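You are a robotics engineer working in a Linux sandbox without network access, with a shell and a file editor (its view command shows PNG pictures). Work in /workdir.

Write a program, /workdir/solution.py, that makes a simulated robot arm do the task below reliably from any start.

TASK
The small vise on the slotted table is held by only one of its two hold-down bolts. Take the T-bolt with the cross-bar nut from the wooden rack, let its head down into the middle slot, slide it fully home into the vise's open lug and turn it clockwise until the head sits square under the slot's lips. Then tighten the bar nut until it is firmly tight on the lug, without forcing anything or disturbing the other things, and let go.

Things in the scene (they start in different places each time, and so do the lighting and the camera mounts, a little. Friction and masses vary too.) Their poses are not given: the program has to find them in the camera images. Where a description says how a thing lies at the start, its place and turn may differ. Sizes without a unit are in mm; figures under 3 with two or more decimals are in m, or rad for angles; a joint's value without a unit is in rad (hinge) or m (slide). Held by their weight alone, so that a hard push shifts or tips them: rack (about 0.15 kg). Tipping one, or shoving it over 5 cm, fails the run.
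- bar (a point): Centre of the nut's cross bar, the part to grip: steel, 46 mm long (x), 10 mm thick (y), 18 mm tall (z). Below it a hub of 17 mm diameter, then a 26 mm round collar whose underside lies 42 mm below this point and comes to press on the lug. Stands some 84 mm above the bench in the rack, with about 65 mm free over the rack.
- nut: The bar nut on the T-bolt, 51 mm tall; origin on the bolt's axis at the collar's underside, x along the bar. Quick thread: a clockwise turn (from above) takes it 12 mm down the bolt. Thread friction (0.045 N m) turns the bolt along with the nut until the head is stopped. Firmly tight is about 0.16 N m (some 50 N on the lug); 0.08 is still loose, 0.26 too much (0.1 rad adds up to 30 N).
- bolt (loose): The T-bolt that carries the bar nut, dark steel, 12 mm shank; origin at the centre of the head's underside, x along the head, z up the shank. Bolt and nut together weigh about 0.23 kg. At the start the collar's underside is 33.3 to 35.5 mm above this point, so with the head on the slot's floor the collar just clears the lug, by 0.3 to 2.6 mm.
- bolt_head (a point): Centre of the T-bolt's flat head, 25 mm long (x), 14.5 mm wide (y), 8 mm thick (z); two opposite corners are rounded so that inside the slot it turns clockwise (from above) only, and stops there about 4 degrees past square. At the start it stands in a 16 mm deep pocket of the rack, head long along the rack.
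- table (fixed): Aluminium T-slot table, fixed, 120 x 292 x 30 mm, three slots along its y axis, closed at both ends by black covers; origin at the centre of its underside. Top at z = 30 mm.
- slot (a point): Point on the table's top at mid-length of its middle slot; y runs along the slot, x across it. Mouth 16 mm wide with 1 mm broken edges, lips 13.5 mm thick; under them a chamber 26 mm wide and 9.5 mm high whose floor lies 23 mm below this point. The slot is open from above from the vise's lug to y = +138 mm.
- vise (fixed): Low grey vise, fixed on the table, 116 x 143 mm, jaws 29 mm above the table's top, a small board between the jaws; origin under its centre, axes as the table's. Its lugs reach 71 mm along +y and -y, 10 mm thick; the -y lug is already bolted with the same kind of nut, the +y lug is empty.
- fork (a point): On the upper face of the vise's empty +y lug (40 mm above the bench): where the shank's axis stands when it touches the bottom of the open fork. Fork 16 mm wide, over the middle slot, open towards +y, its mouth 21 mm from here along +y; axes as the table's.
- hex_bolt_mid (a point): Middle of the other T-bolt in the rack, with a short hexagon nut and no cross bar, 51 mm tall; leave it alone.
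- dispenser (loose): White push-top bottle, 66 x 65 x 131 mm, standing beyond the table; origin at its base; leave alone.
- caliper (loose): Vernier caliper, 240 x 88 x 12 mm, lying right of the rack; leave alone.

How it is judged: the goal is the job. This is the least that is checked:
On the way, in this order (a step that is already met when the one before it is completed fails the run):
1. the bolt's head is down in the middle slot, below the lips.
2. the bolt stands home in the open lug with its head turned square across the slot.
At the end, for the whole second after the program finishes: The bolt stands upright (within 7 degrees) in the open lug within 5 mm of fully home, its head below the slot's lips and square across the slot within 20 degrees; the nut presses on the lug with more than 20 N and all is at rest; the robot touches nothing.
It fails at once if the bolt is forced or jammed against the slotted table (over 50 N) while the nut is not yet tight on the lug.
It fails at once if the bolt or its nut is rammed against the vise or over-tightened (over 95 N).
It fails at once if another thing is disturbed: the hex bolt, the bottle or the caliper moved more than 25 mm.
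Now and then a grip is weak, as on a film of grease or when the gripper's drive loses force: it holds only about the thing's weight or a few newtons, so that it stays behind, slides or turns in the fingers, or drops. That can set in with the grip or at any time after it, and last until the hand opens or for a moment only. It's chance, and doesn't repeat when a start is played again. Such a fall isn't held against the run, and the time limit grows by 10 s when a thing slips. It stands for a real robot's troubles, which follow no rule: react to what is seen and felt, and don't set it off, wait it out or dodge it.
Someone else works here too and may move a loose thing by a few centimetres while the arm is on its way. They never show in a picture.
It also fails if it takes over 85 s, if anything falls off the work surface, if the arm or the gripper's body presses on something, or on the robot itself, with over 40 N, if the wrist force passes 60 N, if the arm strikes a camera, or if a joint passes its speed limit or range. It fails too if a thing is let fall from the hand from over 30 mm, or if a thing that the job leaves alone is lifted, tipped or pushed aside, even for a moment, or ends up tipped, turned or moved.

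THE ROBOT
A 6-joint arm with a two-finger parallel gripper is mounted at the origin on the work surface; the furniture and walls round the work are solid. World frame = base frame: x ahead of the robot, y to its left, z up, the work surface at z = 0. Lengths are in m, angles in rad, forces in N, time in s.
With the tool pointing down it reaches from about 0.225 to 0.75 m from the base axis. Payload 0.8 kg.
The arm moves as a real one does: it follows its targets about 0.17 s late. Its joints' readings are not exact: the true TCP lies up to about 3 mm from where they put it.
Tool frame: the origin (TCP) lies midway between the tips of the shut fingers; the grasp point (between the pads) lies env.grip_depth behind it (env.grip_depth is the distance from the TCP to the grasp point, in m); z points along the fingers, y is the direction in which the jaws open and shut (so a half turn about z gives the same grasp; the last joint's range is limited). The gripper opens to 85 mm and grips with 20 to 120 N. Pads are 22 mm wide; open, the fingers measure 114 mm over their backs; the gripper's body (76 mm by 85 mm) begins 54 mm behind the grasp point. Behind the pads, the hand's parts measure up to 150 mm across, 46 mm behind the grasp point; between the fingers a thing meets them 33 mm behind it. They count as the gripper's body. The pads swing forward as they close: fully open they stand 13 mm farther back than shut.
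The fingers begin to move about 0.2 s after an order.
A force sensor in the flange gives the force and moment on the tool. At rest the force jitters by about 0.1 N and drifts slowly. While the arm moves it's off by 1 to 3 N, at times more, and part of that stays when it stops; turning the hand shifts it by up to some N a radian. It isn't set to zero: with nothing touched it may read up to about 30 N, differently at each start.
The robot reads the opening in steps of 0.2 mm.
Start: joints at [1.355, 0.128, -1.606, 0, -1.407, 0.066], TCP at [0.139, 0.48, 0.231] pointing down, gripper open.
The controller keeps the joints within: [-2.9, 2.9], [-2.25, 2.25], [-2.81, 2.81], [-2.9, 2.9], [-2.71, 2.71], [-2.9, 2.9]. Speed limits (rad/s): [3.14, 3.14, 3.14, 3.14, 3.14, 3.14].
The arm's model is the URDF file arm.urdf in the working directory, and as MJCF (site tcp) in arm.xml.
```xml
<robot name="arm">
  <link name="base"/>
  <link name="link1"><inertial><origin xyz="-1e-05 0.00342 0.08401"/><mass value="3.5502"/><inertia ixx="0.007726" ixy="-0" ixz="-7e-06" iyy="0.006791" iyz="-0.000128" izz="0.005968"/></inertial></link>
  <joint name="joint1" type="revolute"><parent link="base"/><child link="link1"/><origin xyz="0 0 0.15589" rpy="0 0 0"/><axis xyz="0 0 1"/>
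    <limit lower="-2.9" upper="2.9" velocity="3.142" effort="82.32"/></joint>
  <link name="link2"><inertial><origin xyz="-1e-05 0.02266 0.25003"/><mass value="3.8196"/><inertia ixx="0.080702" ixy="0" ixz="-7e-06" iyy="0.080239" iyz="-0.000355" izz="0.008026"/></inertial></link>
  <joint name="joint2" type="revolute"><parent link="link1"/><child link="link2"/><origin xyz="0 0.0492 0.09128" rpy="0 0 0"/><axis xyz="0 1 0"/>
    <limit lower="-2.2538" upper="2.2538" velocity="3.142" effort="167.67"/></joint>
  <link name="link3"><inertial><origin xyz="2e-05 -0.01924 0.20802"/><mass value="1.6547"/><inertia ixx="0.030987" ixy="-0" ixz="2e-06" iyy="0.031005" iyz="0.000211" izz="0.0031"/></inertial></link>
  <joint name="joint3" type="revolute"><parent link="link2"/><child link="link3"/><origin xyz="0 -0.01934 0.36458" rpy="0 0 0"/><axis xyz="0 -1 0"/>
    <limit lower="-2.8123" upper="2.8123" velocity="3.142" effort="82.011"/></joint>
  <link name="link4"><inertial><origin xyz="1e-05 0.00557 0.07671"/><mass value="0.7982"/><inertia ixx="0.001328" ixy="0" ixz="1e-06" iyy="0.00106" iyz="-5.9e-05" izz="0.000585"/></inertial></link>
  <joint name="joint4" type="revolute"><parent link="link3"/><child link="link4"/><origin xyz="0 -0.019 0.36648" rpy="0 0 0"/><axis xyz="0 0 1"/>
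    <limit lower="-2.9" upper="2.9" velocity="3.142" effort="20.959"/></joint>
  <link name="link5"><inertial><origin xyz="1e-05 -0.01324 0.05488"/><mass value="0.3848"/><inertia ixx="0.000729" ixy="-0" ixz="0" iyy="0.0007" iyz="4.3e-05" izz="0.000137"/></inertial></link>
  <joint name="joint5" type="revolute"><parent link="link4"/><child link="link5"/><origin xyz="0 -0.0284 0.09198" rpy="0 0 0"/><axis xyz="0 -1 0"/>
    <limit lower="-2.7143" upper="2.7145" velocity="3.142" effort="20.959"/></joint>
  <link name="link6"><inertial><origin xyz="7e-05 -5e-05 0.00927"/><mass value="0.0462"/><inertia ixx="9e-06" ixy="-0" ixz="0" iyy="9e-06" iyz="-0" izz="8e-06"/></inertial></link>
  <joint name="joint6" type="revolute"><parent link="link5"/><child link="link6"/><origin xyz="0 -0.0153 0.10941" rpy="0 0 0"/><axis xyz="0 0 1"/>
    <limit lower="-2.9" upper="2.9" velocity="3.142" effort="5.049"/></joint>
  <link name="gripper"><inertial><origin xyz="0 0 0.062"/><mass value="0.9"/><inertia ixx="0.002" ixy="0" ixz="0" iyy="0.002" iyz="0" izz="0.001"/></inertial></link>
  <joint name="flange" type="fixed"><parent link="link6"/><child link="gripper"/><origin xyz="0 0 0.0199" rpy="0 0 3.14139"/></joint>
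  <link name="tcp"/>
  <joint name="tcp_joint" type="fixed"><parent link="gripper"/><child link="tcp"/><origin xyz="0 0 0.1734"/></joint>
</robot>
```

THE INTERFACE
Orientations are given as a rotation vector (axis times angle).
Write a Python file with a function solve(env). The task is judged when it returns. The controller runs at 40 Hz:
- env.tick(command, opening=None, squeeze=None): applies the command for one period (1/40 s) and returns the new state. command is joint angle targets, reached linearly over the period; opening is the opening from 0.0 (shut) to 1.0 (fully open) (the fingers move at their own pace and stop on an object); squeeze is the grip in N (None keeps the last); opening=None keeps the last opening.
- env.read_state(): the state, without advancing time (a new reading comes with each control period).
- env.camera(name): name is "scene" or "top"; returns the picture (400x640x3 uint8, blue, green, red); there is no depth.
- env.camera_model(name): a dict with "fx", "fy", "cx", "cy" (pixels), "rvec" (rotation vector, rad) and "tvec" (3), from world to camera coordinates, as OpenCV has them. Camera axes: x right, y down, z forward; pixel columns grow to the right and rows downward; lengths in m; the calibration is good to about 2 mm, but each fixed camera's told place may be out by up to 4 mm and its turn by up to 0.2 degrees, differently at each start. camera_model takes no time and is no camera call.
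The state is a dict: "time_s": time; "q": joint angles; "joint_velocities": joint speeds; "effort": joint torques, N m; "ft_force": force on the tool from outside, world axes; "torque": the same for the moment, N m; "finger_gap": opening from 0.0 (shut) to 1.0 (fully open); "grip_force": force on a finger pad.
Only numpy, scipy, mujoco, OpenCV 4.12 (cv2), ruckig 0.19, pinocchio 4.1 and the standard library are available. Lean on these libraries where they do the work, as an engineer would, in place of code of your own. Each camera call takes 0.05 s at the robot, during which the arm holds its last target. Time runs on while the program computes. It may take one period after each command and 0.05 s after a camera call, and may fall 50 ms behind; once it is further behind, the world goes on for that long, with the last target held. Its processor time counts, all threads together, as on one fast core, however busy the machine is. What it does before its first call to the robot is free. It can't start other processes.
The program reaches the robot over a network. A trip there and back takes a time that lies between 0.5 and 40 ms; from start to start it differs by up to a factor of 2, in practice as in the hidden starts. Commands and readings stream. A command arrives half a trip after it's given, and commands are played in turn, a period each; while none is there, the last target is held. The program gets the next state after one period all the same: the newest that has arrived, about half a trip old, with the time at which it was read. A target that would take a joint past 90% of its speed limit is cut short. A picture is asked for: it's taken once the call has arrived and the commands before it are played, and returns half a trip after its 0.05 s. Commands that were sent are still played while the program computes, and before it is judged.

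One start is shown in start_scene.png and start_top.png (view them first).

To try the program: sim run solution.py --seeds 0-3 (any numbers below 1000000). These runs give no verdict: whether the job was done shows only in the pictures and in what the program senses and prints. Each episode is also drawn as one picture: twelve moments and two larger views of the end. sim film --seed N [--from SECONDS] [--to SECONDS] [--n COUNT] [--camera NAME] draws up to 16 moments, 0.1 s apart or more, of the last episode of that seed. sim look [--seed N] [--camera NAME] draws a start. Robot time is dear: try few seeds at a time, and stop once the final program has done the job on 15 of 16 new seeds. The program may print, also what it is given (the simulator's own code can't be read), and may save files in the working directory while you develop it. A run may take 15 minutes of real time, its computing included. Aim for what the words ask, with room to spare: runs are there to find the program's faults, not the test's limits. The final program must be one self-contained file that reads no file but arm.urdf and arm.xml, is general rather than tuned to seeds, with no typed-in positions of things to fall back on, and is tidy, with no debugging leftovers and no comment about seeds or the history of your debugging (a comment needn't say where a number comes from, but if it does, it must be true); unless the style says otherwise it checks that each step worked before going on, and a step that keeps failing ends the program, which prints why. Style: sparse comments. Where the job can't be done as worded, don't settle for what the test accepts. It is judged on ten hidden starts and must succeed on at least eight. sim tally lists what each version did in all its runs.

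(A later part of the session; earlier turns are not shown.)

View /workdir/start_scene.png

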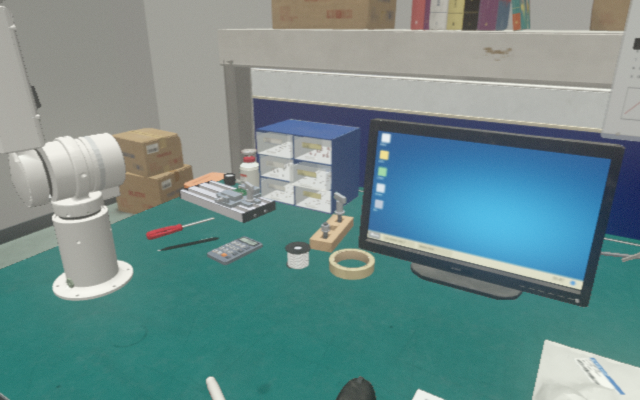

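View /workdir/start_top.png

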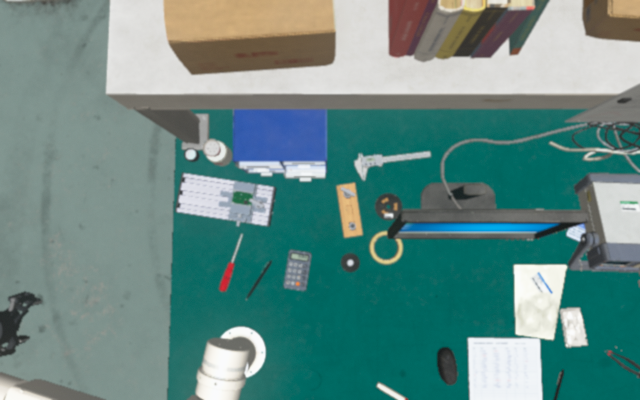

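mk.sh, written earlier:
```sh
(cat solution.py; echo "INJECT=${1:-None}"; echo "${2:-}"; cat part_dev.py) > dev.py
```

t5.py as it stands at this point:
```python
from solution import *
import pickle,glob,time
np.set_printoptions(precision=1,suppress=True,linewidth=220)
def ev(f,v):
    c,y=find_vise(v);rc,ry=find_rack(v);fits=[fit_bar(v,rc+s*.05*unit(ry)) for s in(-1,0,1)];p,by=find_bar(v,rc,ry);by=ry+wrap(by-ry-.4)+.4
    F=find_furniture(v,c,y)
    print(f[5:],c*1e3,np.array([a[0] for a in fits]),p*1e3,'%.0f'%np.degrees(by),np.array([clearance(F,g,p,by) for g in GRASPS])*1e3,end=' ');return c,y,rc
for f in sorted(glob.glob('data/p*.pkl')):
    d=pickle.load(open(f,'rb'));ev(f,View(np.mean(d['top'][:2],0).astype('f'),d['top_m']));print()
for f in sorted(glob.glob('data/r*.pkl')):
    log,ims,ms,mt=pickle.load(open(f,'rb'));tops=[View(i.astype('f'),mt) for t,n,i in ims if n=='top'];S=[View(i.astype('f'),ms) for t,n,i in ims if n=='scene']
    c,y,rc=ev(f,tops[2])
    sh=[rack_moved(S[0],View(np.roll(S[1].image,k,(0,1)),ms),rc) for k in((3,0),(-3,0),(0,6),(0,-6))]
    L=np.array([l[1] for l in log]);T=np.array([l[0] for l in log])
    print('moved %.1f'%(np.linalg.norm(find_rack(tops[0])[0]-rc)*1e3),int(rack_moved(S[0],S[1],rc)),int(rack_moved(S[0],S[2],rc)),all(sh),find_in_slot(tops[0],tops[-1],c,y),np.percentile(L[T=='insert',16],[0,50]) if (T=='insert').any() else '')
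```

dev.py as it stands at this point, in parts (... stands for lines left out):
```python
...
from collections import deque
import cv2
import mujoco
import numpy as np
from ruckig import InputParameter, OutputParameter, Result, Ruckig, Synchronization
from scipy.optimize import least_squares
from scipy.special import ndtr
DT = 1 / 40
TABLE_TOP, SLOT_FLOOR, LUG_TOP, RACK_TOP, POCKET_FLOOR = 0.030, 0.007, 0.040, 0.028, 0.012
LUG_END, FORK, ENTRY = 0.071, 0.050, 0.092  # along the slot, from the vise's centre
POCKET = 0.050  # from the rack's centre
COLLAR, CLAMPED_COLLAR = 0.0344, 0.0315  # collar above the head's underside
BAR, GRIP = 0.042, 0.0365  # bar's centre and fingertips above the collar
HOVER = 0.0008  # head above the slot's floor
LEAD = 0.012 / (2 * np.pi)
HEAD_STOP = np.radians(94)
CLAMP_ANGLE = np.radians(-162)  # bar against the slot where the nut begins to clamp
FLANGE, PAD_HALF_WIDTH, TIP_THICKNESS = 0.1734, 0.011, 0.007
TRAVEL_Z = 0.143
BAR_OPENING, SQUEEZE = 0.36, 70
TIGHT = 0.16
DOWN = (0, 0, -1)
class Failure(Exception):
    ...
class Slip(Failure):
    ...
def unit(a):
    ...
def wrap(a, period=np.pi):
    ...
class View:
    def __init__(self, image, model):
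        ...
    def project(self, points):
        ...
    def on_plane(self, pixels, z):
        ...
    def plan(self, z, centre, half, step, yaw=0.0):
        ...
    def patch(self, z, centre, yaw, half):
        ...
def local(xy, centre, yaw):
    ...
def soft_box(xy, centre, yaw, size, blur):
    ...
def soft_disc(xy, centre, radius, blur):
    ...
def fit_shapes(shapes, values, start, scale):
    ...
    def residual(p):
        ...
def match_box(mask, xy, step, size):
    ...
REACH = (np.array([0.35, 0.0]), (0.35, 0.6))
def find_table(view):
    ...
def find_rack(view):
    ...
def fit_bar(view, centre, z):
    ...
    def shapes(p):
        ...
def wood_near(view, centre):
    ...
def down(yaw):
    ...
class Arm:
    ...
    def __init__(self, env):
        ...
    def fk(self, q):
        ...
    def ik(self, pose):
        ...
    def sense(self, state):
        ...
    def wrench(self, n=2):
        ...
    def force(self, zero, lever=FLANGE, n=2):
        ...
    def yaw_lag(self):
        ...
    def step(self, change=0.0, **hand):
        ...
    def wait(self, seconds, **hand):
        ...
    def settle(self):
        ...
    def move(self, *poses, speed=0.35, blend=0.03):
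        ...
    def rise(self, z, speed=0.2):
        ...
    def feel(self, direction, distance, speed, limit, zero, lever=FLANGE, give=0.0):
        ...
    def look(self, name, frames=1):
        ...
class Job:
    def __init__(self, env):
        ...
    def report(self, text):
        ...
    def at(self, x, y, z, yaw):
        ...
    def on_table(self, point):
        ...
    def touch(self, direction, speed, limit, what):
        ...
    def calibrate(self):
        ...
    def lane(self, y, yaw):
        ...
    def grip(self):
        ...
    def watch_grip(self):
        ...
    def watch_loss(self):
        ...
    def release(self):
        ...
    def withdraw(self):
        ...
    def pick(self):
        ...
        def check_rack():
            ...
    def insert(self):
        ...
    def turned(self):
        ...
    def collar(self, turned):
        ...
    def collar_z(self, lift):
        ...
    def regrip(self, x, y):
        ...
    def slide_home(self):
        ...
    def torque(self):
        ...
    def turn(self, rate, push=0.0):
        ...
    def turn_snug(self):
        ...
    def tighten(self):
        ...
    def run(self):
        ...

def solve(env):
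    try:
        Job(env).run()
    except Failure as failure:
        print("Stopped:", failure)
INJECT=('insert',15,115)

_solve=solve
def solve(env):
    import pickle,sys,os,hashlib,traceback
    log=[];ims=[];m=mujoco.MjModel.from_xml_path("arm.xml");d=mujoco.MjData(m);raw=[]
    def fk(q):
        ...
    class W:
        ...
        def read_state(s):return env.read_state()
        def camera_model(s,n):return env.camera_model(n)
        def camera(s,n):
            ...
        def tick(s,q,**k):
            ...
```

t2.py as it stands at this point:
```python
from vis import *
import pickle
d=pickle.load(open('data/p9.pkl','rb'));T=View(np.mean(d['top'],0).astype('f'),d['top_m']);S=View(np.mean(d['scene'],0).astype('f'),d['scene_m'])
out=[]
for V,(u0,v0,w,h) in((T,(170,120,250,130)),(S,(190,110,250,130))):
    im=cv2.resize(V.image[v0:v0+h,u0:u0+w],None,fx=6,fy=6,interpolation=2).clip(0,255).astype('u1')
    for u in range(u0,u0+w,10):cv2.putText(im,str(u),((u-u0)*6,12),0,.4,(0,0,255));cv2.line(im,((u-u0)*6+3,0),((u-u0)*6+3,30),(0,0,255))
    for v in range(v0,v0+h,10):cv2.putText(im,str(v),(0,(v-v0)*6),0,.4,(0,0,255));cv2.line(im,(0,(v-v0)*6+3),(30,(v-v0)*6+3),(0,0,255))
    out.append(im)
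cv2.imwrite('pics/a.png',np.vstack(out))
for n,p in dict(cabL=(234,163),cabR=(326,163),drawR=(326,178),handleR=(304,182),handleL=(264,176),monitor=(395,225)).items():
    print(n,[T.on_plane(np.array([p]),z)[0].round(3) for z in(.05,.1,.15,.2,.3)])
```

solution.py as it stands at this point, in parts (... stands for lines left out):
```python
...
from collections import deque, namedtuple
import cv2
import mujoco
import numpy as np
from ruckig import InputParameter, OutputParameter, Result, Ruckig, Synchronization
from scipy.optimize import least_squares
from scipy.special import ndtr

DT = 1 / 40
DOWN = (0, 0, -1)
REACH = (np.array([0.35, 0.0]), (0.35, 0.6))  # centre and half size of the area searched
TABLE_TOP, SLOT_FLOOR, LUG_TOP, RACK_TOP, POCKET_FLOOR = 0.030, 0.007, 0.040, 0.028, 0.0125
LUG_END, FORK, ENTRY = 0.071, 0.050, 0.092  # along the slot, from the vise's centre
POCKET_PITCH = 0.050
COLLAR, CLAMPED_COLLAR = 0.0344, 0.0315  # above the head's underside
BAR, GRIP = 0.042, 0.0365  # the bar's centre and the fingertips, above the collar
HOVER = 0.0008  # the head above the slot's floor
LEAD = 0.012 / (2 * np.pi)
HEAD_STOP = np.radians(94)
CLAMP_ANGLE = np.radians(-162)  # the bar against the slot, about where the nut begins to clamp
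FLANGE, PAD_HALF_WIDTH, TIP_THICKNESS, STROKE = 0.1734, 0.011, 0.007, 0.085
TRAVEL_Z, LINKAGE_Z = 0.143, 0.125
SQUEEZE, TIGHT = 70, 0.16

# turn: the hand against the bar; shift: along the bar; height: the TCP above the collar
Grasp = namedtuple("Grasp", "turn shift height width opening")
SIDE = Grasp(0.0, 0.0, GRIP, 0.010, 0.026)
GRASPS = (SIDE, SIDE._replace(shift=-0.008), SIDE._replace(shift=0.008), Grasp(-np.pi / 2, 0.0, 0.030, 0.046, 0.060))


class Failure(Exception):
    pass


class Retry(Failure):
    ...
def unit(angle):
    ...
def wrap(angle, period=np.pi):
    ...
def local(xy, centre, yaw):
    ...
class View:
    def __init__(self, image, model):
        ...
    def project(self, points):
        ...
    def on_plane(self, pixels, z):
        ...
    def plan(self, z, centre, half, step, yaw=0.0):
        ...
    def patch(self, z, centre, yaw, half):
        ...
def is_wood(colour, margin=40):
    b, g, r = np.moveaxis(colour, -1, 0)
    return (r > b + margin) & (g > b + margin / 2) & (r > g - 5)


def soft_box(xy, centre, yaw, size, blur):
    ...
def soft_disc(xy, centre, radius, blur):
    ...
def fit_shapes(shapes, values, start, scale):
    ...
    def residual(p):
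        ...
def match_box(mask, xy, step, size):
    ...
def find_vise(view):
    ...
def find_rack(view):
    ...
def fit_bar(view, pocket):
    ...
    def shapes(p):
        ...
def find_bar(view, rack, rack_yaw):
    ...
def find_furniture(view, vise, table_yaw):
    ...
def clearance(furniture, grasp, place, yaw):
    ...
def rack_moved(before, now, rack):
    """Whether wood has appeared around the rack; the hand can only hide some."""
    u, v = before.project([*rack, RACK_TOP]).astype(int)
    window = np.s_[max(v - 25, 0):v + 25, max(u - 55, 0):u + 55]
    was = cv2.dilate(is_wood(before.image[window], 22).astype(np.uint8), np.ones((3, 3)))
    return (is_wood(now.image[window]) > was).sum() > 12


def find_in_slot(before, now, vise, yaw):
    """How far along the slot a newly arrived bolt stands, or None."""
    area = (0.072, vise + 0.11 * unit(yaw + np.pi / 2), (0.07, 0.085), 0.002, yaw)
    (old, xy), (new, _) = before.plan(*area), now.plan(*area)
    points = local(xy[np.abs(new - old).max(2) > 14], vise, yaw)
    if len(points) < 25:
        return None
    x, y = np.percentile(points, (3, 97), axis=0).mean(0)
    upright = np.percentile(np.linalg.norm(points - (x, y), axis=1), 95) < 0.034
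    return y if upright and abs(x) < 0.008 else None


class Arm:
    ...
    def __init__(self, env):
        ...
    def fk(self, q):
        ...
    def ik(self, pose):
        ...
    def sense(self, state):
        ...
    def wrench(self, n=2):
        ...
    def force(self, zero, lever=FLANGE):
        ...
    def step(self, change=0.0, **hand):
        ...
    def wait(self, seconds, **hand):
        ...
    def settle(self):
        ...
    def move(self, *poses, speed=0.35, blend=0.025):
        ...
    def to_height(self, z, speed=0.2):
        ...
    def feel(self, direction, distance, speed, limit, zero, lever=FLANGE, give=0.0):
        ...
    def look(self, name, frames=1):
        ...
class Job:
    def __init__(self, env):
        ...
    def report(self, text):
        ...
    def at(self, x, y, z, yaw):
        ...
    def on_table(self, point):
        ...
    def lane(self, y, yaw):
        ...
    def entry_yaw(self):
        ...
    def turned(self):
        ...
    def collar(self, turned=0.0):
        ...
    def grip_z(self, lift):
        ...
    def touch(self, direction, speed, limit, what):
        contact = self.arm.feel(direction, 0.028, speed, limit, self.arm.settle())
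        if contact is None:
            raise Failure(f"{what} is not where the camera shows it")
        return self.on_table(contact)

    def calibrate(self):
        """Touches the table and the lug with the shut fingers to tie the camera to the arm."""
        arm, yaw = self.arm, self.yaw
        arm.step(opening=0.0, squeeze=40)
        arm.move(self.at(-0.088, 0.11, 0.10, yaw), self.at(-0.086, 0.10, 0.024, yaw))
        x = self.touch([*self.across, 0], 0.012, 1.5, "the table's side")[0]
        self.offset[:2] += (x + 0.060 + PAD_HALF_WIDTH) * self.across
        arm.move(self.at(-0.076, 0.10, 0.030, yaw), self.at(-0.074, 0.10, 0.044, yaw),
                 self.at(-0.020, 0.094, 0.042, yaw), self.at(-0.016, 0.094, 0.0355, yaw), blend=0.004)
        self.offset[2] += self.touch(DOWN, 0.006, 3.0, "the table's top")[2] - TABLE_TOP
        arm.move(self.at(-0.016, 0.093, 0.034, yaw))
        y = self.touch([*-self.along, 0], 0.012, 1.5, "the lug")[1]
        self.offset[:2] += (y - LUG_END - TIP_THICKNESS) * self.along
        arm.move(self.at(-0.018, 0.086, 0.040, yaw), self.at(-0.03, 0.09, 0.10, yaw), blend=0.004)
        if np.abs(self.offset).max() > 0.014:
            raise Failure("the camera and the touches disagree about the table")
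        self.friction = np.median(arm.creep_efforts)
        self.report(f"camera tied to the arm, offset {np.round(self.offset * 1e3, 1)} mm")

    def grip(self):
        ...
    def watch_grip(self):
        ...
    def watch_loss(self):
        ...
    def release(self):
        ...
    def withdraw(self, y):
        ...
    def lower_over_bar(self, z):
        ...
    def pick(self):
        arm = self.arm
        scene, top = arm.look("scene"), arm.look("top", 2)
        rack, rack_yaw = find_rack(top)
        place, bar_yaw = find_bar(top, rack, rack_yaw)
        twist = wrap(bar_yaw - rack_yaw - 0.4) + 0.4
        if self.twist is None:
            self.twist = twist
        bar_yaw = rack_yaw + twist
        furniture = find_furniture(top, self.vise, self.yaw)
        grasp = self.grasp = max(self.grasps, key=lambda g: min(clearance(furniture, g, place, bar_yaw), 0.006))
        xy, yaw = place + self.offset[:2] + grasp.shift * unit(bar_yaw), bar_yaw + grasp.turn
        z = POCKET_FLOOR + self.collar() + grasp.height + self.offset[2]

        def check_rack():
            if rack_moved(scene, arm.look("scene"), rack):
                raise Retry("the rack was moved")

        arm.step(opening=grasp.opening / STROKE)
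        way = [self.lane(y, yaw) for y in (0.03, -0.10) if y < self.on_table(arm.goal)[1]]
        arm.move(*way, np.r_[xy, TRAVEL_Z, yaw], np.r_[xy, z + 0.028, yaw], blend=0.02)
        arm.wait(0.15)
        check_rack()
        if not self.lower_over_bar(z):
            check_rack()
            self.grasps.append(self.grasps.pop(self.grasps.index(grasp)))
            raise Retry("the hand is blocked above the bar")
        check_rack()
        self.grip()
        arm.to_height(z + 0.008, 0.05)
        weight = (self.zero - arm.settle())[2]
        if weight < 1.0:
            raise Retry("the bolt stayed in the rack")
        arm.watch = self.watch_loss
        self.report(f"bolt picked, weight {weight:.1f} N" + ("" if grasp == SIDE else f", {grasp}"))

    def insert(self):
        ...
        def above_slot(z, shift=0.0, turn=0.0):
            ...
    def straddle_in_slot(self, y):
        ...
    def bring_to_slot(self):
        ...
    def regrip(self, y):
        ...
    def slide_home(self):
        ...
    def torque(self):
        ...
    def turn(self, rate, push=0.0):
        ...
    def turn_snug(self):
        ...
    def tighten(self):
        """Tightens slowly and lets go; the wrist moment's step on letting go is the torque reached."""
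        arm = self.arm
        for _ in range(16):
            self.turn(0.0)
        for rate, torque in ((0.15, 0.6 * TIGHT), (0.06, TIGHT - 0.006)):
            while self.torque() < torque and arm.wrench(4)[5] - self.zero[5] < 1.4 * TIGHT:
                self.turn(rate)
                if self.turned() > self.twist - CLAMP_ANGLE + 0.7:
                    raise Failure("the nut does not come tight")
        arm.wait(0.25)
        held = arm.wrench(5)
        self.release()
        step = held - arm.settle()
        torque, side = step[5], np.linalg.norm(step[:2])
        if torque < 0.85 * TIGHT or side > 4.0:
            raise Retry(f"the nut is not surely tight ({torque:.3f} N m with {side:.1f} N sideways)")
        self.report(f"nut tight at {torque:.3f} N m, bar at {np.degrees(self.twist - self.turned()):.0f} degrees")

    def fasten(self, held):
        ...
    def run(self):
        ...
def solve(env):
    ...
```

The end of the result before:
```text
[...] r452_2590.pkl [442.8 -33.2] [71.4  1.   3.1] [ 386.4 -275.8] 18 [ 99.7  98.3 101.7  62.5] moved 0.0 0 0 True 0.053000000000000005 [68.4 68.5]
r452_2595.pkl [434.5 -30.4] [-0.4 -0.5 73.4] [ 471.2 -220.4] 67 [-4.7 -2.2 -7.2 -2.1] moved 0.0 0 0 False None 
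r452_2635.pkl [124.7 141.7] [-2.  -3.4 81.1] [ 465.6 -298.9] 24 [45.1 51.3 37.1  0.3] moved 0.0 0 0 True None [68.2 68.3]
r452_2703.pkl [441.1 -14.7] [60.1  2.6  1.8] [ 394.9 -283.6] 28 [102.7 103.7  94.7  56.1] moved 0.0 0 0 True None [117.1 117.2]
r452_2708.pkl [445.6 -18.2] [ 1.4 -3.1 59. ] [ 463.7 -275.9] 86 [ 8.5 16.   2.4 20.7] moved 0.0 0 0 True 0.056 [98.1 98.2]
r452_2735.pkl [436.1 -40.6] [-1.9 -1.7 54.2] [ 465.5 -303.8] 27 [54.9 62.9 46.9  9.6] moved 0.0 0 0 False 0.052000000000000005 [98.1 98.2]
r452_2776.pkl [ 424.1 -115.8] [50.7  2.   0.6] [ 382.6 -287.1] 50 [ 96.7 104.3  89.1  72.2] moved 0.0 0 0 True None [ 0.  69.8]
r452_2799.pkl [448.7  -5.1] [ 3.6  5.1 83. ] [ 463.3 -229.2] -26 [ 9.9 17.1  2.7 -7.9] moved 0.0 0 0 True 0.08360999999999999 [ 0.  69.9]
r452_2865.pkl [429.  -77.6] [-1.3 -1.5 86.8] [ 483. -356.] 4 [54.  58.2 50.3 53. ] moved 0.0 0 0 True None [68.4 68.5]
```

```bash
cd /workdir; python - <<'E'
s=open('solution.py').read()
s=s.replace("(np.array([0.35, 0.0]), (0.35, 0.6))","(np.array([0.45, 0.0]), (0.28, 0.6))")
s=s.replace("GRASPS = (SIDE, SIDE._replace(shift=-0.008), SIDE._replace(shift=0.008), Grasp(-np.pi / 2, 0.0, 0.030, 0.046, 0.060))",
"""GRASPS = (SIDE, Grasp(0.0, -0.011, GRIP, 0.010, 0.021), Grasp(0.0, 0.011, GRIP, 0.010, 0.021),
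          Grasp(-np.pi / 2, 0.0, 0.032, 0.046, 0.058))""")
a,b=s.index('    """Whether wood has appeared'),s.index('\n\ndef find_in_slot')
s=s[:a]+'''    """Whether wood has appeared around the rack or given way to bench; the dark hand does neither."""
    u, v = before.project([*rack, RACK_TOP]).astype(int)
    window = np.s_[max(v - 25, 0):v + 25, max(u - 55, 0):u + 55]
    old, new = before.image[window], now.image[window]
    came = is_wood(new) & ~is_wood(old, 15)
    went = is_wood(old) & (new[..., 1] > new[..., 2] + 25)
    return (came | went).sum() > 15
'''+s[b:]
s=s.replace("(r > g - 5)","(r > g + margin / 2 - 25)")
open('solution.py','w').write(s)
t=open('t5.py').read().replace("((3,0),(-3,0),(0,6),(0,-6))","((2,0),(-2,0),(0,4),(0,-4))").replace("ev(f,tops[2])","ev(f,tops[0])")
open('t5.py','w').write(t)
E
python t5.py | grep '^r' | cut -c1-14,50-
sh mk.sh; sim run dev.py --seeds 28 | grep -v -e drawn -e printed
sh mk.sh None "GRASPS=GRASPS[3:]"; sim run dev.py --seeds 16 | grep -v -e drawn -e printed
sh mk.sh "('insert',15,115)"; sim run dev.py --seeds 26-27 | grep -v -e drawn -e printed
```

```text
r452_2345.pkl 1.  -282.6] 40 [ 93.9  92.3 101.1 101.9] moved 0.0 0 0 True 0.05215000000000001 [98.2 98.2]
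r452_2378.pkl 480.8 -300.2] 3 [24.  35.  13.2 24.6] moved 0.0 0 0 True None [98.1 98.2]
r452_2390.pkl 5.6 -277.6] 44 [ 32.7  43.7  21.7 -13.2] moved 0.0 0 0 True None [ 0.  69.8]
r452_2399.pkl 8.5 -302.3] 15 [81.7 81.3 87.  97.3] moved 0.0 0 0 True 0.05299999999999999 [98.2 98.2]
r452_2412.pkl 1.4 -343.6] 24 [57.7 68.9 48.7 47.5] moved 0.0 0 0 True None [98.1 98.1]
r452_2442.pkl 6.  -210.9] -23 [ 94.5 105.8  85.2  63.5] moved 0.0 0 0 True None [109.3 109.3]
r452_2443.pkl 0.4 -256.6] 35 [112.1 110.1 102.2  79. ] moved 0.0 0 0 True 0.053 [98.1 98.2]
r452_2445.pkl 1.6 -239.7] -20 [ 93.5 104.7  84.   67.4] moved 0.0 0 0 True None [112.  112.1]
r452_2454.pkl 9.2 -277.5] 44 [33.1 44.1 22.1 -8.7] moved 0.0 0 0 True 0.054 [98.2 98.2]
r452_2482.pkl 8.4 -251.3] 50 [30.2 41.3 22.4  9.3] moved 0.0 0 0 True 0.052099999999999994 [68.4 68.4]
r452_2505.pkl 6.4 -243.6] 26 [113.9 125.2 103.8  75.1] moved 0.0 0 0 True None [ 0. 70.]
r452_2506.pkl 9.4 -264.8] 57 [109.3 114.4 104.   96.3] moved 0.0 0 0 True None [136.3 136.4]
r452_2512.pkl 363.3 -322.7] 8 [51.5 55.7 53.9 83.4] moved 0.0 0 0 True 0.093 [ 0.  69.7]
r452_2590.pkl 6.4 -275.8] 18 [109.9 110.9  98.9  62.1] moved 0.0 0 0 True 0.05499999999999998 [68.4 68.5]
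r452_2595.pkl 1.2 -220.4] 67 [-5.  -1.3 -5.7 -1.1] moved 0.0 0 0 False None 
r452_2635.pkl 465.6 -298.9] 24 [44.8 55.8 33.8 -0.2] moved 0.0 0 0 True 0.049999999999999996 [68.2 68.3]
r452_2703.pkl 4.9 -283.6] 28 [103.6 102.9  92.6  56.7] moved 0.0 0 0 True None [117.1 117.2]
r452_2708.pkl 3.7 -275.9] 86 [ 9.  20.   4.1 18.9] moved 0.0 0 0 True 0.05600000000000001 [98.1 98.2]
r452_2735.pkl 5.5 -303.8] 27 [54.4 65.4 43.4 11.2] moved 0.0 0 0 True 0.052000000000000005 [98.1 98.2]
r452_2776.pkl 382.6 -287.1] 50 [ 95.  104.5  85.5  72.6] moved 0.0 0 0 True None [ 0.  69.8]
r452_2799.pkl 3.3 -229.3] -26 [ 7.9 18.8 -0.2 -6. ] moved 0.0 0 0 True 0.0843 [ 0.  69.9]
r452_2865.pkl 3.  -356.1] 5 [54.5 59.6 51.8 56. ] moved 0.0 0 0 True None [68.4 68.5]
seed 28: ran (48.61 s, 0.32 s of it while the program computed)
  peaks (forces smoothed over 0.04 s; joint_speed as a share of its limit): {'wrist_N': 11.46, 'joint_speed': 0.49}
    log 452_2595
     10.8 s  camera tied to the arm, offset [-0.8 -4.9 -1.1] mm
     17.1 s  bolt picked, weight 3.0 N, Grasp(turn=-1.5707963267948966, shift=0.0, height=0.032, width=0.046, opening=0.058)
     23.8 s  head on the slot's floor, +1.0 mm from the expected height
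     32.8 s  bolt home, +0.2 mm from the expected place
     35.7 s  bolt home, -1.0 mm from the expected place
     41.0 s  head square and nut run down after 195 degrees
     45.7 s  nut tight at 0.150 N m, bar at -167 degrees
    Done.
1 run
seed 16: ran (49.64 s, 0.23 s of it while the program computed)
  peaks (forces smoothed over 0.04 s; joint_speed as a share of its limit): {'wrist_N': 13.56, 'joint_speed': 0.49}
    log 452_2482
     10.6 s  camera tied to the arm, offset [ 0.9 -1.2 -1.1] mm
     16.4 s  bolt picked, weight 2.9 N, Grasp(turn=-1.5707963267948966, shift=0.0, height=0.032, width=0.046, opening=0.058)
     21.0 s  the head stands on the slot's edge
     24.5 s  head on the slot's floor, +1.0 mm from the expected height
     33.6 s  bolt home, -0.6 mm from the expected place
     36.5 s  bolt home, -1.0 mm from the expected place
     41.9 s  head square and nut run down after 200 degrees
     46.8 s  nut tight at 0.152 N m, bar at -167 degrees
    Done.
1 run
seed 26: ran (45.46 s, 0.24 s of it while the program computed)
  peaks (forces smoothed over 0.04 s; joint_speed as a share of its limit): {'wrist_N': 12.59, 'joint_speed': 0.38}
    log 452_2512
     11.3 s  camera tied to the arm, offset [ 1.1 -5.2 -1.1] mm
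     17.0 s  bolt picked, weight 2.9 N
    INJECTED 86
     19.6 s  the bolt fell from the hand
     30.8 s  bolt home, +0.7 mm from the expected place
     33.4 s  bolt home, -0.9 mm from the expected place
     37.9 s  head square and nut run down after 158 degrees
     42.6 s  nut tight at 0.153 N m, bar at -166 degrees
    Done.
seed 27: ran (46.05 s, 0.21 s of it while the program computed)
  peaks (forces smoothed over 0.04 s; joint_speed as a share of its limit): {'wrist_N': 11.23, 'joint_speed': 0.36}
    log 452_2799
     10.1 s  camera tied to the arm, offset [-3.  -0.5 -1.1] mm
     16.0 s  bolt picked, weight 2.3 N
    INJECTED 106
     19.1 s  the bolt fell from the hand
     30.9 s  bolt home, -5.0 mm from the expected place
     33.9 s  bolt home, -1.2 mm from the expected place
     38.3 s  head square and nut run down after 158 degrees
     43.2 s  nut tight at 0.155 N m, bar at -168 degrees
    Done.
2 run
```

```bash
cd /workdir; python - <<'E'
from solution import *
import pickle,glob
for f in sorted(glob.glob('data/r*.pkl')):
    log,ims,ms,mt=pickle.load(open(f,'rb'));S=[View(i.astype('f'),ms) for t,n,i in ims if n=='scene'];rc,ry=find_rack(View(ims[0][2].astype('f'),mt))
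    u,v=S[0].project([*(rc+.018*unit(ry+np.pi/2)),.028]).astype(int);w=np.s_[v-25:v+25,u-55:u+55];o=S[0].image[w]
    def c(n,a,b):return int(((is_wood(n,a)&~is_wood(o,b))|(is_wood(o,a)&(n[...,1]>n[...,2]+25))).sum())
    print(f[10:14],S[0].image[v,u],*[([c(s.image[w],a,b) for s in S[1:3]],min(c(np.roll(S[1].image,k,(0,1))[w],a,b) for k in((2,0),(-2,0),(0,4),(0,-4)))) for a,b in((40,15),(30,14))])
E
cat > e3_.py <<'E'

def solve(env):
    j=Job(env);arm=j.arm;j.calibrate();j.fasten(j.bring_to_slot());arm.wait(2)
    j.regrip(FORK)
    for _ in range(16):j.turn(0)
    o=[]
    for i in range(120):
        j.turn(.04)
        if i%6==0:o.append('%.1f:%.3f'%(np.degrees(j.twist-j.turned()+arm.q[5]-arm.state['q'][5]),arm.wrench(4)[5]-j.zero[5]))
        if j.torque()>.19:break
    print(*o);j.release()
E
cat solution.py e3_.py > e3.py; sim run e3.py --seeds 30 | grep -v -e drawn -e printed
sh mk.sh "('turn',40,140)"; sim run dev.py --seeds 31 | grep -v -e drawn -e printed
sh mk.sh "('insert',1,2)" "GRASPS=GRASPS[1:2]"; sim run dev.py --seeds 32 | grep -v -e drawn -e printed
```

```text
2345 [146. 182. 194.] ([0, 0], 43) ([0, 0], 60)
2378 [158. 201. 226.] ([0, 0], 141) ([0, 0], 171)
2390 [186. 185. 183.] ([0, 0], 46) ([0, 0], 75)
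2399 [161. 206. 239.] ([0, 0], 144) ([0, 0], 169)
2412 [151. 185. 210.] ([0, 0], 104) ([0, 0], 145)
2442 [164. 196. 214.] ([0, 0], 102) ([0, 0], 130)
2443 [116. 143. 138.] ([0, 0], 142) ([0, 0], 161)
2445 [158. 196. 221.] ([0, 0], 121) ([0, 0], 160)
2454 [147. 158. 170.] ([0, 0], 96) ([0, 0], 112)
2482 [187. 189. 183.] ([0, 0], 90) ([0, 0], 112)
2505 [166. 198. 221.] ([0, 0], 116) ([0, 0], 133)
2506 [136. 141. 143.] ([0, 0], 80) ([0, 0], 100)
2512 [148. 150. 146.] ([0, 0], 58) ([0, 0], 71)
2590 [167. 201. 219.] ([0, 0], 88) ([0, 0], 164)
2595 [169. 207. 226.] ([0, 0], 13) ([0, 0], 26)
2635 [198. 198. 197.] ([0, 0], 97) ([0, 0], 120)
2703 [151. 191. 218.] ([0, 0], 131) ([0, 0], 160)
2708 [164. 200. 225.] ([0, 0], 65) ([0, 0], 73)
2735 [154. 152. 151.] ([0, 0], 76) ([0, 0], 102)
2776 [126. 128. 132.] ([0, 0], 79) ([0, 0], 104)
2799 [164. 206. 231.] ([0, 0], 155) ([0, 0], 175)
2865 [142. 185. 212.] ([0, 0], 92) ([0, 0], 109)
seed 30: ran (50.34 s, 0.19 s of it while the program computed)
  peaks (forces smoothed over 0.04 s; joint_speed as a share of its limit): {'wrist_N': 12.0, 'joint_speed': 0.35}
     10.3 s  camera tied to the arm, offset [ 2.5  2.5 -1.1] mm
     16.3 s  bolt picked, weight 2.7 N
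     23.3 s  head on the slot's floor, +0.8 mm from the expected height
     31.1 s  bolt home, +1.0 mm from the expected place
     33.6 s  bolt home, -0.9 mm from the expected place
     38.6 s  head square and nut run down after 180 degrees
     43.4 s  nut tight at 0.156 N m, bar at -166 degrees
    -165.7:0.039 -165.8:0.056 -166.1:0.150 -166.4:0.174 -166.8:0.177 -167.1:0.185 -167.5:0.191 -167.8:0.200
1 run
seed 31: ran (45.55 s, 0.29 s of it while the program computed)
  peaks (forces smoothed over 0.04 s; joint_speed as a share of its limit): {'wrist_N': 11.99, 'joint_speed': 0.43}
    log 452_2621
     10.9 s  camera tied to the arm, offset [-5.  -4.8 -1.1] mm
     16.6 s  bolt picked, weight 2.5 N
     23.2 s  head on the slot's floor, +0.6 mm from the expected height
     26.7 s  bolt home, -0.6 mm from the expected place
     29.7 s  bolt home, -1.0 mm from the expected place
    INJECTED 48
     31.3 s  the grip gave way
     34.0 s  bolt home, -0.9 mm from the expected place
     37.9 s  head square and nut run down after 182 degrees
     42.7 s  nut tight at 0.151 N m, bar at -167 degrees
    Done.
1 run
seed 32: ran (56.46 s, 0.47 s of it while the program computed)
  peaks (forces smoothed over 0.04 s; joint_speed as a share of its limit): {'wrist_N': 11.95, 'joint_speed': 0.34}
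    log 452_2546
     11.0 s  camera tied to the arm, offset [-2.4 -9.3 -1.1] mm
     16.9 s  bolt picked, weight 2.5 N, Grasp(turn=0.0, shift=-0.011, height=0.0365, width=0.01, opening=0.021)
    INJECTED 1
     17.4 s  the bolt fell from the hand
     27.0 s  bolt picked, weight 2.6 N, Grasp(turn=0.0, shift=-0.011, height=0.0365, width=0.01, opening=0.021)
     33.8 s  head on the slot's floor, +0.7 mm from the expected height
     41.7 s  bolt home, +1.4 mm from the expected place
     44.3 s  bolt home, -1.2 mm from the expected place
     48.8 s  head square and nut run down after 159 degrees
     53.6 s  nut tight at 0.143 N m, bar at -167 degrees
    Done.
1 run
```

```bash
cd /workdir; python - <<'E'
s=open('solution.py').read()
for a,b in [("0.028, 0.0125","0.028, 0.0118"),("(0.06, TIGHT - 0.006)","(0.06, TIGHT)"),("direction, 0.028, speed","direction, 0.031, speed"),("max() > 0.014","max() > 0.016"),
("is_wood(new) & ~is_wood(old, 15)","is_wood(new, 30) & ~is_wood(old, 14)"),("went = is_wood(old) &","went = is_wood(old, 30) &"),("(came | went).sum() > 15","(came | went).sum() > 10"),
('''        self.report(f"nut tight at''','''        if torque > 1.4 * TIGHT:
            raise Failure(f"the nut is too tight ({torque:.3f} N m)")
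        self.report(f"nut tight at'''),
('''weight {weight:.1f} N" + ("" if grasp == SIDE else f", {grasp}"))''','''weight {weight:.1f} N" + ("" if grasp == SIDE else ", keeping clear of the furniture"))''')]:
    assert a in s,a; s=s.replace(a,b)
open('solution.py','w').write(s)
from solution import *
import pickle,glob
for f in sorted(glob.glob('data/r*.pkl')):
    log,ims,ms,mt=pickle.load(open(f,'rb'))
    a,b=find_rack(View(ims[0][2].astype('f'),mt)),find_rack(View(ims[-1][2].astype('f'),mt));print('%.1fmm/%.1f'%(np.linalg.norm(a[0]-b[0])*1e3,np.degrees(a[1]-b[1])),end='  ')
E
echo; sim run solution.py --seeds 100-107 | grep -v -e drawn -e printed
```

```text
0.0mm/0.0  0.2mm/0.0  0.1mm/0.0  0.0mm/0.0  0.0mm/0.0  0.3mm/0.4  0.0mm/-0.0  0.3mm/0.0  0.3mm/0.2  0.3mm/-0.0  0.0mm/0.0  0.4mm/-0.4  0.0mm/0.0  0.9mm/0.1  0.0mm/-0.0  0.1mm/0.0  0.2mm/-0.2  0.2mm/0.1  0.4mm/-0.2  0.0mm/0.0  0.2mm/-0.0  0.0mm/-0.0  0.2mm/-0.0  0.3mm/0.0  
seed 100: ran (40.06 s, 0.25 s of it while the program computed)
  peaks (forces smoothed over 0.04 s; joint_speed as a share of its limit): {'wrist_N': 11.57, 'joint_speed': 0.35}
      9.6 s  camera tied to the arm, offset [-0.6  6.8 -1.1] mm
     15.4 s  bolt picked, weight 2.9 N
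     22.2 s  head on the slot's floor, +0.0 mm from the expected height
     25.4 s  bolt home, +1.1 mm from the expected place
     28.0 s  bolt home, -1.1 mm from the expected place
     32.3 s  head square and nut run down after 155 degrees
     37.3 s  nut tight at 0.161 N m, bar at -168 degrees
    Done.
seed 101: ran (42.27 s, 0.31 s of it while the program computed)
  peaks (forces smoothed over 0.04 s; joint_speed as a share of its limit): {'wrist_N': 11.84, 'joint_speed': 0.53}
     10.4 s  camera tied to the arm, offset [-1.8 -0.3 -1.1] mm
     16.4 s  bolt picked, weight 2.7 N
     23.3 s  head on the slot's floor, -0.0 mm from the expected height
     26.7 s  bolt home, +0.1 mm from the expected place
     29.3 s  bolt home, -0.9 mm from the expected place
     34.5 s  head square and nut run down after 193 degrees
     39.5 s  nut tight at 0.155 N m, bar at -168 degrees
    Done.
seed 102: ran (43.71 s, 0.22 s of it while the program computed)
  peaks (forces smoothed over 0.04 s; joint_speed as a share of its limit): {'wrist_N': 11.41, 'joint_speed': 0.51}
     10.3 s  camera tied to the arm, offset [-5.8 -3.5 -1.1] mm
     17.0 s  bolt picked, weight 2.9 N
     24.0 s  head on the slot's floor, -0.1 mm from the expected height
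     27.4 s  bolt home, +0.3 mm from the expected place
     30.3 s  bolt home, -0.9 mm from the expected place
     35.9 s  head square and nut run down after 210 degrees
     41.0 s  nut tight at 0.160 N m, bar at -168 degrees
    Done.
seed 103: ran (44.13 s, 0.28 s of it while the program computed)
  peaks (forces smoothed over 0.04 s; joint_speed as a share of its limit): {'wrist_N': 12.94, 'joint_speed': 0.56}
     11.3 s  camera tied to the arm, offset [ -1.8 -10.7  -1.1] mm
     17.6 s  bolt picked, weight 3.0 N
     24.4 s  head on the slot's floor, -0.1 mm from the expected height
     27.9 s  bolt home, -0.6 mm from the expected place
     30.8 s  bolt home, -0.6 mm from the expected place
     36.5 s  head square and nut run down after 215 degrees
     41.4 s  nut tight at 0.163 N m, bar at -168 degrees
    Done.
seed 104: ran (42.83 s, 0.23 s of it while the program computed)
  peaks (forces smoothed over 0.04 s; joint_speed as a share of its limit): {'wrist_N': 11.64, 'joint_speed': 0.51}
     10.5 s  camera tied to the arm, offset [ 3.3  0.3 -1.1] mm
     16.7 s  bolt picked, weight 3.3 N
     23.6 s  head on the slot's floor, -0.0 mm from the expected height
     26.8 s  bolt home, +0.9 mm from the expected place
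     29.6 s  bolt home, -0.8 mm from the expected place
     35.0 s  head square and nut run down after 202 degrees
     40.1 s  nut tight at 0.165 N m, bar at -169 degrees
    Done.
seed 105: ran (42.28 s, 0.22 s of it while the program computed)
  peaks (forces smoothed over 0.04 s; joint_speed as a share of its limit): {'wrist_N': 12.13, 'joint_speed': 0.44}
     10.7 s  camera tied to the arm, offset [-5.6 -6.7 -1.1] mm
     16.5 s  bolt picked, weight 2.7 N
     23.5 s  head on the slot's floor, -0.1 mm from the expected height
     26.8 s  bolt home, +0.1 mm from the expected place
     29.5 s  bolt home, -1.1 mm from the expected place
     34.4 s  head square and nut run down after 178 degrees
     39.5 s  nut tight at 0.161 N m, bar at -168 degrees
    Done.
seed 106: ran (43.13 s, 0.28 s of it while the program computed)
  peaks (forces smoothed over 0.04 s; joint_speed as a share of its limit): {'wrist_N': 11.75, 'joint_speed': 0.41}
     10.3 s  camera tied to the arm, offset [-1.7  1.5 -1.1] mm
     16.5 s  bolt picked, weight 2.6 N
     23.8 s  head on the slot's floor, -0.1 mm from the expected height
     27.2 s  bolt home, +0.0 mm from the expected place
     29.9 s  bolt home, -1.2 mm from the expected place
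     35.1 s  head square and nut run down after 197 degrees
     40.4 s  nut tight at 0.153 N m, bar at -169 degrees
    Done.
seed 107: ran (41.01 s, 0.24 s of it while the program computed)
  peaks (forces smoothed over 0.04 s; joint_speed as a share of its limit): {'wrist_N': 12.15, 'joint_speed': 0.35}
     10.3 s  camera tied to the arm, offset [ 1.7  2.3 -1.1] mm
     16.1 s  bolt picked, weight 3.0 N
     23.2 s  head on the slot's floor, +0.0 mm from the expected height
     26.2 s  bolt home, +2.2 mm from the expected place
     28.8 s  bolt home, -0.9 mm from the expected place
     33.2 s  head square and nut run down after 159 degrees
     38.3 s  nut tight at 0.168 N m, bar at -168 degrees
    Done.
8 run
```

```bash
cd /workdir; sim run solution.py --seeds 108-115 | grep -v -e drawn -e printed; sim tally solution.py; python - <<'E'
import cv2,glob,numpy as np
L=[]
for s in range(100,116):
    im=cv2.imread(sorted(glob.glob(f'pics/film_*_{s}.png'))[-1]);t=cv2.resize(im[800:990,720:1010],None,fx=1.7,fy=1.7,interpolation=2);t=cv2.convertScaleAbs(t,alpha=1.3);cv2.putText(t,str(s),(3,18),0,.6,(0,0,255),2);L.append(t)
cv2.imwrite('pics/a.png',np.vstack([np.hstack(L[i:i+4]) for i in range(0,16,4)]))
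E
```

View /workdir/pics/a.png

```text
seed 108: ran (41.51 s, 0.23 s of it while the program computed)
  peaks (forces smoothed over 0.04 s; joint_speed as a share of its limit): {'wrist_N': 12.58, 'joint_speed': 0.45}
     10.2 s  camera tied to the arm, offset [-2.7  1.7 -1.1] mm
     16.1 s  bolt picked, weight 2.5 N
     23.1 s  head on the slot's floor, -0.0 mm from the expected height
     26.4 s  bolt home, +0.3 mm from the expected place
     29.1 s  bolt home, -1.2 mm from the expected place
     33.9 s  head square and nut run down after 177 degrees
     38.8 s  nut tight at 0.165 N m, bar at -167 degrees
    Done.
seed 109: ran (42.61 s, 0.33 s of it while the program computed)
  peaks (forces smoothed over 0.04 s; joint_speed as a share of its limit): {'wrist_N': 12.37, 'joint_speed': 0.52}
      9.7 s  camera tied to the arm, offset [-3.1  6.1 -1.1] mm
     16.3 s  bolt picked, weight 3.3 N
     23.4 s  head on the slot's floor, -0.0 mm from the expected height
     26.8 s  bolt home, +0.3 mm from the expected place
     29.4 s  bolt home, -0.8 mm from the expected place
     35.0 s  head square and nut run down after 212 degrees
     39.9 s  nut tight at 0.179 N m, bar at -167 degrees
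    Done.
seed 110: ran (41.25 s, 0.27 s of it while the program computed)
  peaks (forces smoothed over 0.04 s; joint_speed as a share of its limit): {'wrist_N': 11.48, 'joint_speed': 0.35}
     10.6 s  camera tied to the arm, offset [ 5.   1.4 -1.1] mm
     16.5 s  bolt picked, weight 2.7 N
     23.4 s  head on the slot's floor, +0.0 mm from the expected height
     26.6 s  bolt home, +1.2 mm from the expected place
     29.2 s  bolt home, -1.1 mm from the expected place
     33.8 s  head square and nut run down after 163 degrees
     38.5 s  nut tight at 0.163 N m, bar at -167 degrees
    Done.
seed 111: ran (42.33 s, 0.24 s of it while the program computed)
  peaks (forces smoothed over 0.04 s; joint_speed as a share of its limit): {'wrist_N': 13.02, 'joint_speed': 0.55}
     10.1 s  camera tied to the arm, offset [-1.4  3.1 -1.1] mm
     16.1 s  bolt picked, weight 3.4 N
     22.9 s  head on the slot's floor, +0.0 mm from the expected height
     26.5 s  bolt home, -1.6 mm from the expected place
     29.5 s  bolt home, -1.0 mm from the expected place
     34.6 s  head square and nut run down after 186 degrees
     39.6 s  nut tight at 0.167 N m, bar at -168 degrees
    Done.
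seed 112: ran (42.62 s, 0.18 s of it while the program computed)
  peaks (forces smoothed over 0.04 s; joint_speed as a share of its limit): {'wrist_N': 12.51, 'joint_speed': 0.51}
     10.6 s  camera tied to the arm, offset [-4.3 -5.4 -1.1] mm
     17.0 s  bolt picked, weight 2.6 N
     23.9 s  head on the slot's floor, -0.0 mm from the expected height
     27.2 s  bolt home, +0.6 mm from the expected place
     29.8 s  bolt home, -0.9 mm from the expected place
     35.0 s  head square and nut run down after 196 degrees
     39.9 s  nut tight at 0.158 N m, bar at -167 degrees
    Done.
seed 113: ran (47.38 s, 0.33 s of it while the program computed)
  peaks (forces smoothed over 0.04 s; joint_speed as a share of its limit): {'wrist_N': 11.45, 'joint_speed': 0.52}
     10.3 s  camera tied to the arm, offset [-5.1 -3.8 -1.1] mm
     16.6 s  bolt picked, weight 3.5 N, keeping clear of the furniture
     23.4 s  head on the slot's floor, +0.0 mm from the expected height
     31.4 s  bolt home, -0.1 mm from the expected place
     34.3 s  bolt home, -0.9 mm from the expected place
     39.8 s  head square and nut run down after 208 degrees
     44.6 s  nut tight at 0.153 N m, bar at -167 degrees
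    Done.
seed 114: ran (41.83 s, 0.28 s of it while the program computed)
  peaks (forces smoothed over 0.04 s; joint_speed as a share of its limit): {'wrist_N': 12.28, 'joint_speed': 0.37}
     10.3 s  camera tied to the arm, offset [ 3.3  5.3 -1.1] mm
     16.3 s  bolt picked, weight 2.5 N
     23.5 s  head on the slot's floor, +0.1 mm from the expected height
     26.7 s  bolt home, +1.0 mm from the expected place
     29.4 s  bolt home, -1.3 mm from the expected place
     33.9 s  head square and nut run down after 163 degrees
     39.1 s  nut tight at 0.162 N m, bar at -168 degrees
    Done.
seed 115: ran (42.25 s, 0.28 s of it while the program computed)
  peaks (forces smoothed over 0.04 s; joint_speed as a share of its limit): {'wrist_N': 12.4, 'joint_speed': 0.4}
     10.5 s  camera tied to the arm, offset [-0.1 -0.5 -1.1] mm
     16.3 s  bolt picked, weight 3.4 N
     23.3 s  head on the slot's floor, -0.0 mm from the expected height
     26.7 s  bolt home, +0.5 mm from the expected place
     29.3 s  bolt home, -0.7 mm from the expected place
     34.4 s  head square and nut run down after 192 degrees
     39.5 s  nut tight at 0.170 N m, bar at -168 degrees
    Done.
8 run
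versions 1-4: 20 runs
version 5, dev.py: 6 runs, on seeds 3-8; peak wrist force 13 N, highest fall 0 mm, largest shift of a thing to be left alone 1 mm
version 6, dev.py: 8 runs, on seeds 5-6,16-21; peak wrist force 14 N, highest fall 1 mm, largest shift of a thing to be left alone 2 mm
version 7, dev.py: 4 runs, on seeds 16,20,22-23; peak wrist force 35 N, highest fall 0 mm, largest shift of a thing to be left alone 0 mm
version 8, e2.py: 1 runs, on seeds 23; peak wrist force 12 N, highest fall 0 mm, largest shift of a thing to be left alone 0 mm
version 9, dev.py: 6 runs, on seeds 24-29; peak wrist force 14 N, highest fall 50 mm, largest shift of a thing to be left alone 0 mm
version 10, dev.py: 1 runs, on seeds 28; peak wrist force 12 N, highest fall 0 mm, largest shift of a thing to be left alone 0 mm
version 11, dev.py: 1 runs, on seeds 16; peak wrist force 14 N, highest fall 0 mm, largest shift of a thing to be left alone 0 mm
version 12, dev.py: 2 runs, on seeds 26-27; peak wrist force 13 N, highest fall 20 mm, largest shift of a thing to be left alone 0 mm
version 13, e3.py: 1 runs, on seeds 30; peak wrist force 12 N, highest fall 0 mm, largest shift of a thing to be left alone 0 mm
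version 14, dev.py: 1 runs, on seeds 31; peak wrist force 12 N, highest fall 0 mm, largest shift of a thing to be left alone 0 mm
version 15, dev.py: 1 runs, on seeds 32; peak wrist force 12 N, highest fall 2 mm, largest shift of a thing to be left alone 1 mm
version 16, solution.py as it stands: 16 runs, on seeds 100-115; peak wrist force 13 N, highest fall 0 mm, largest shift of a thing to be left alone 0 mm
```

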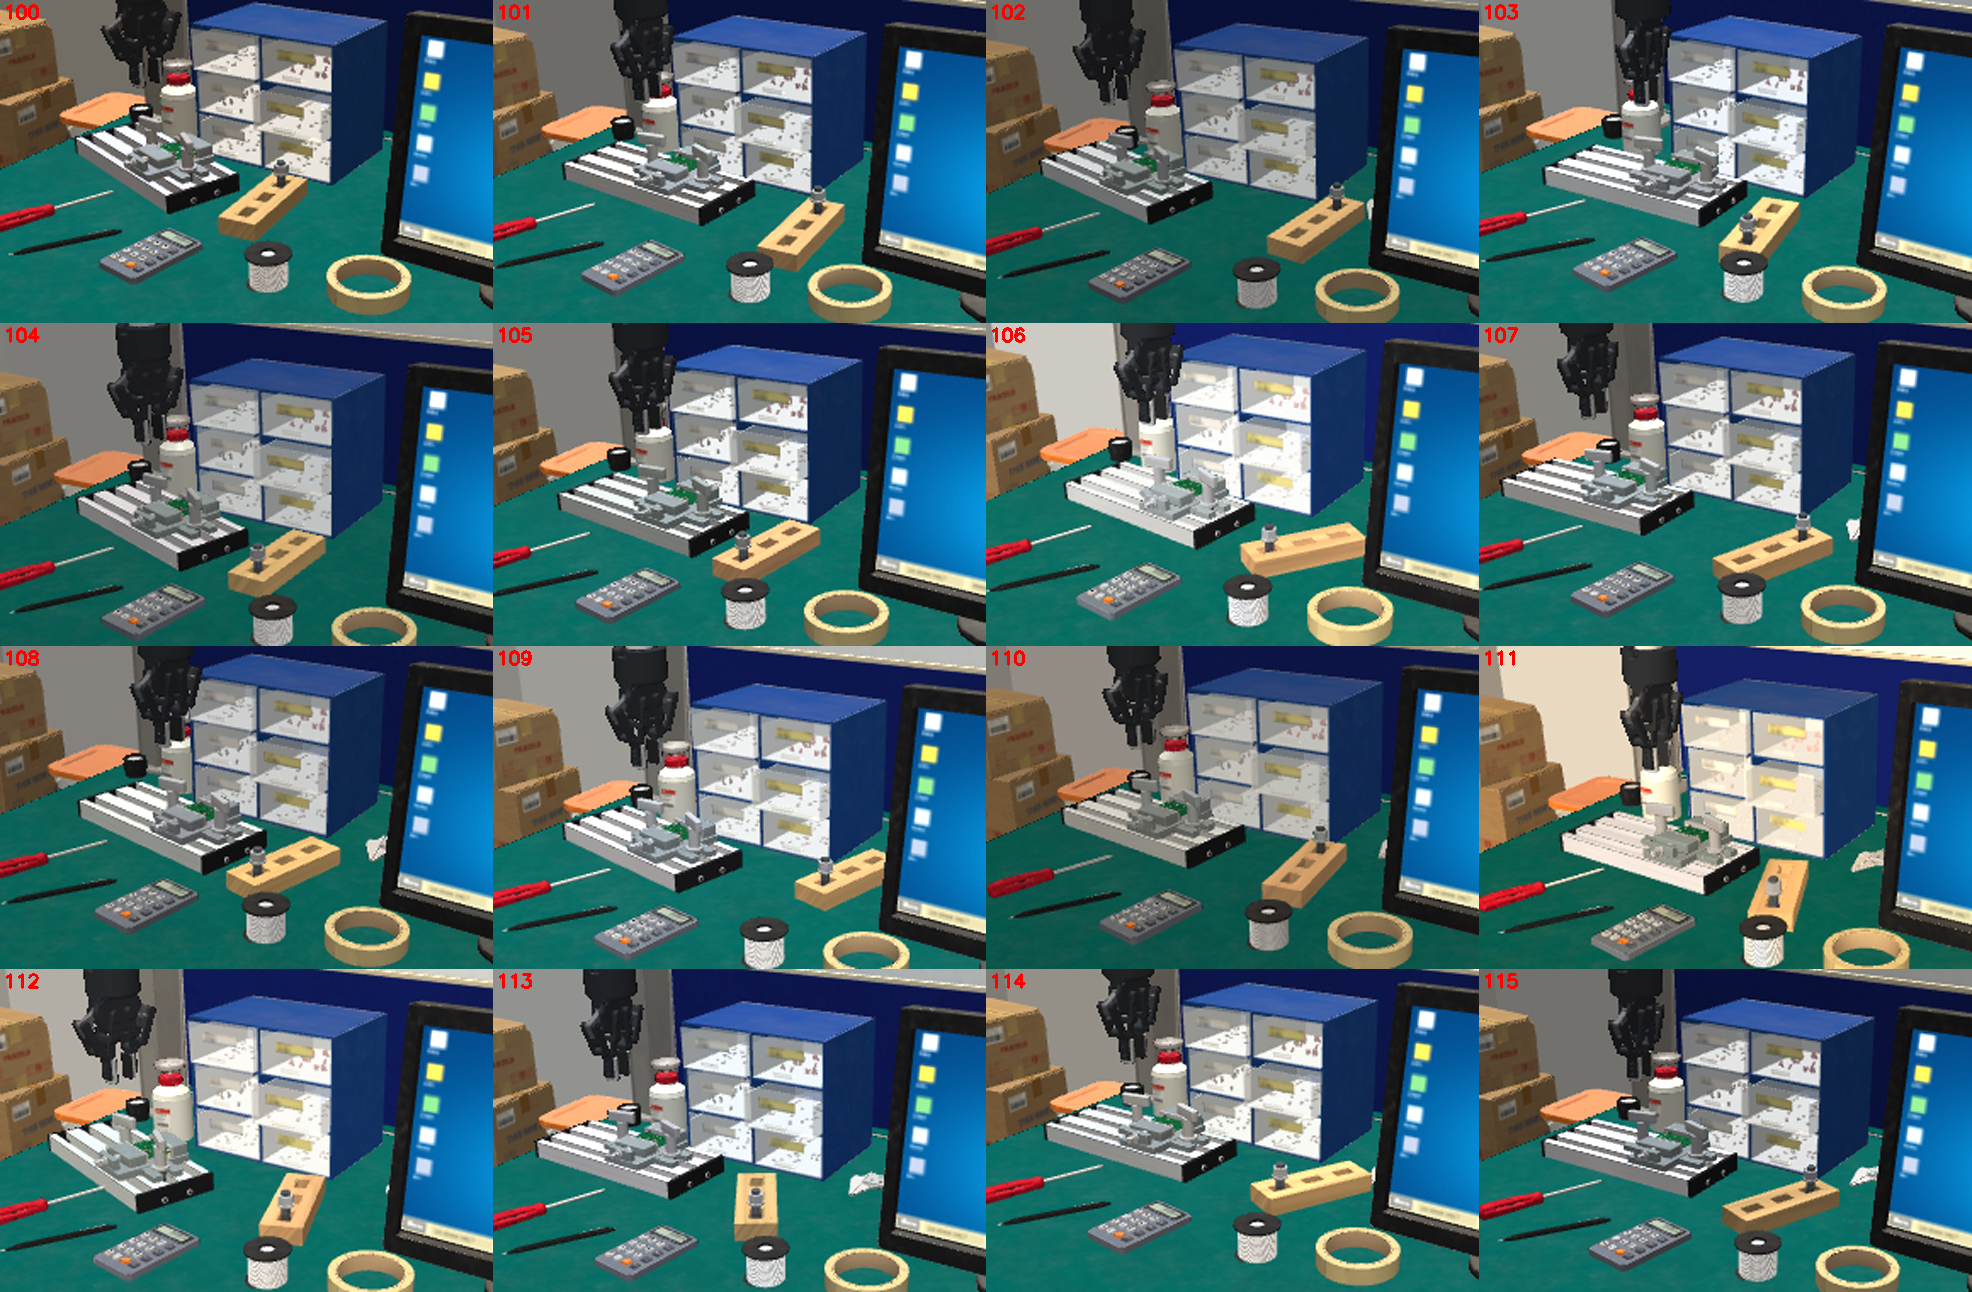

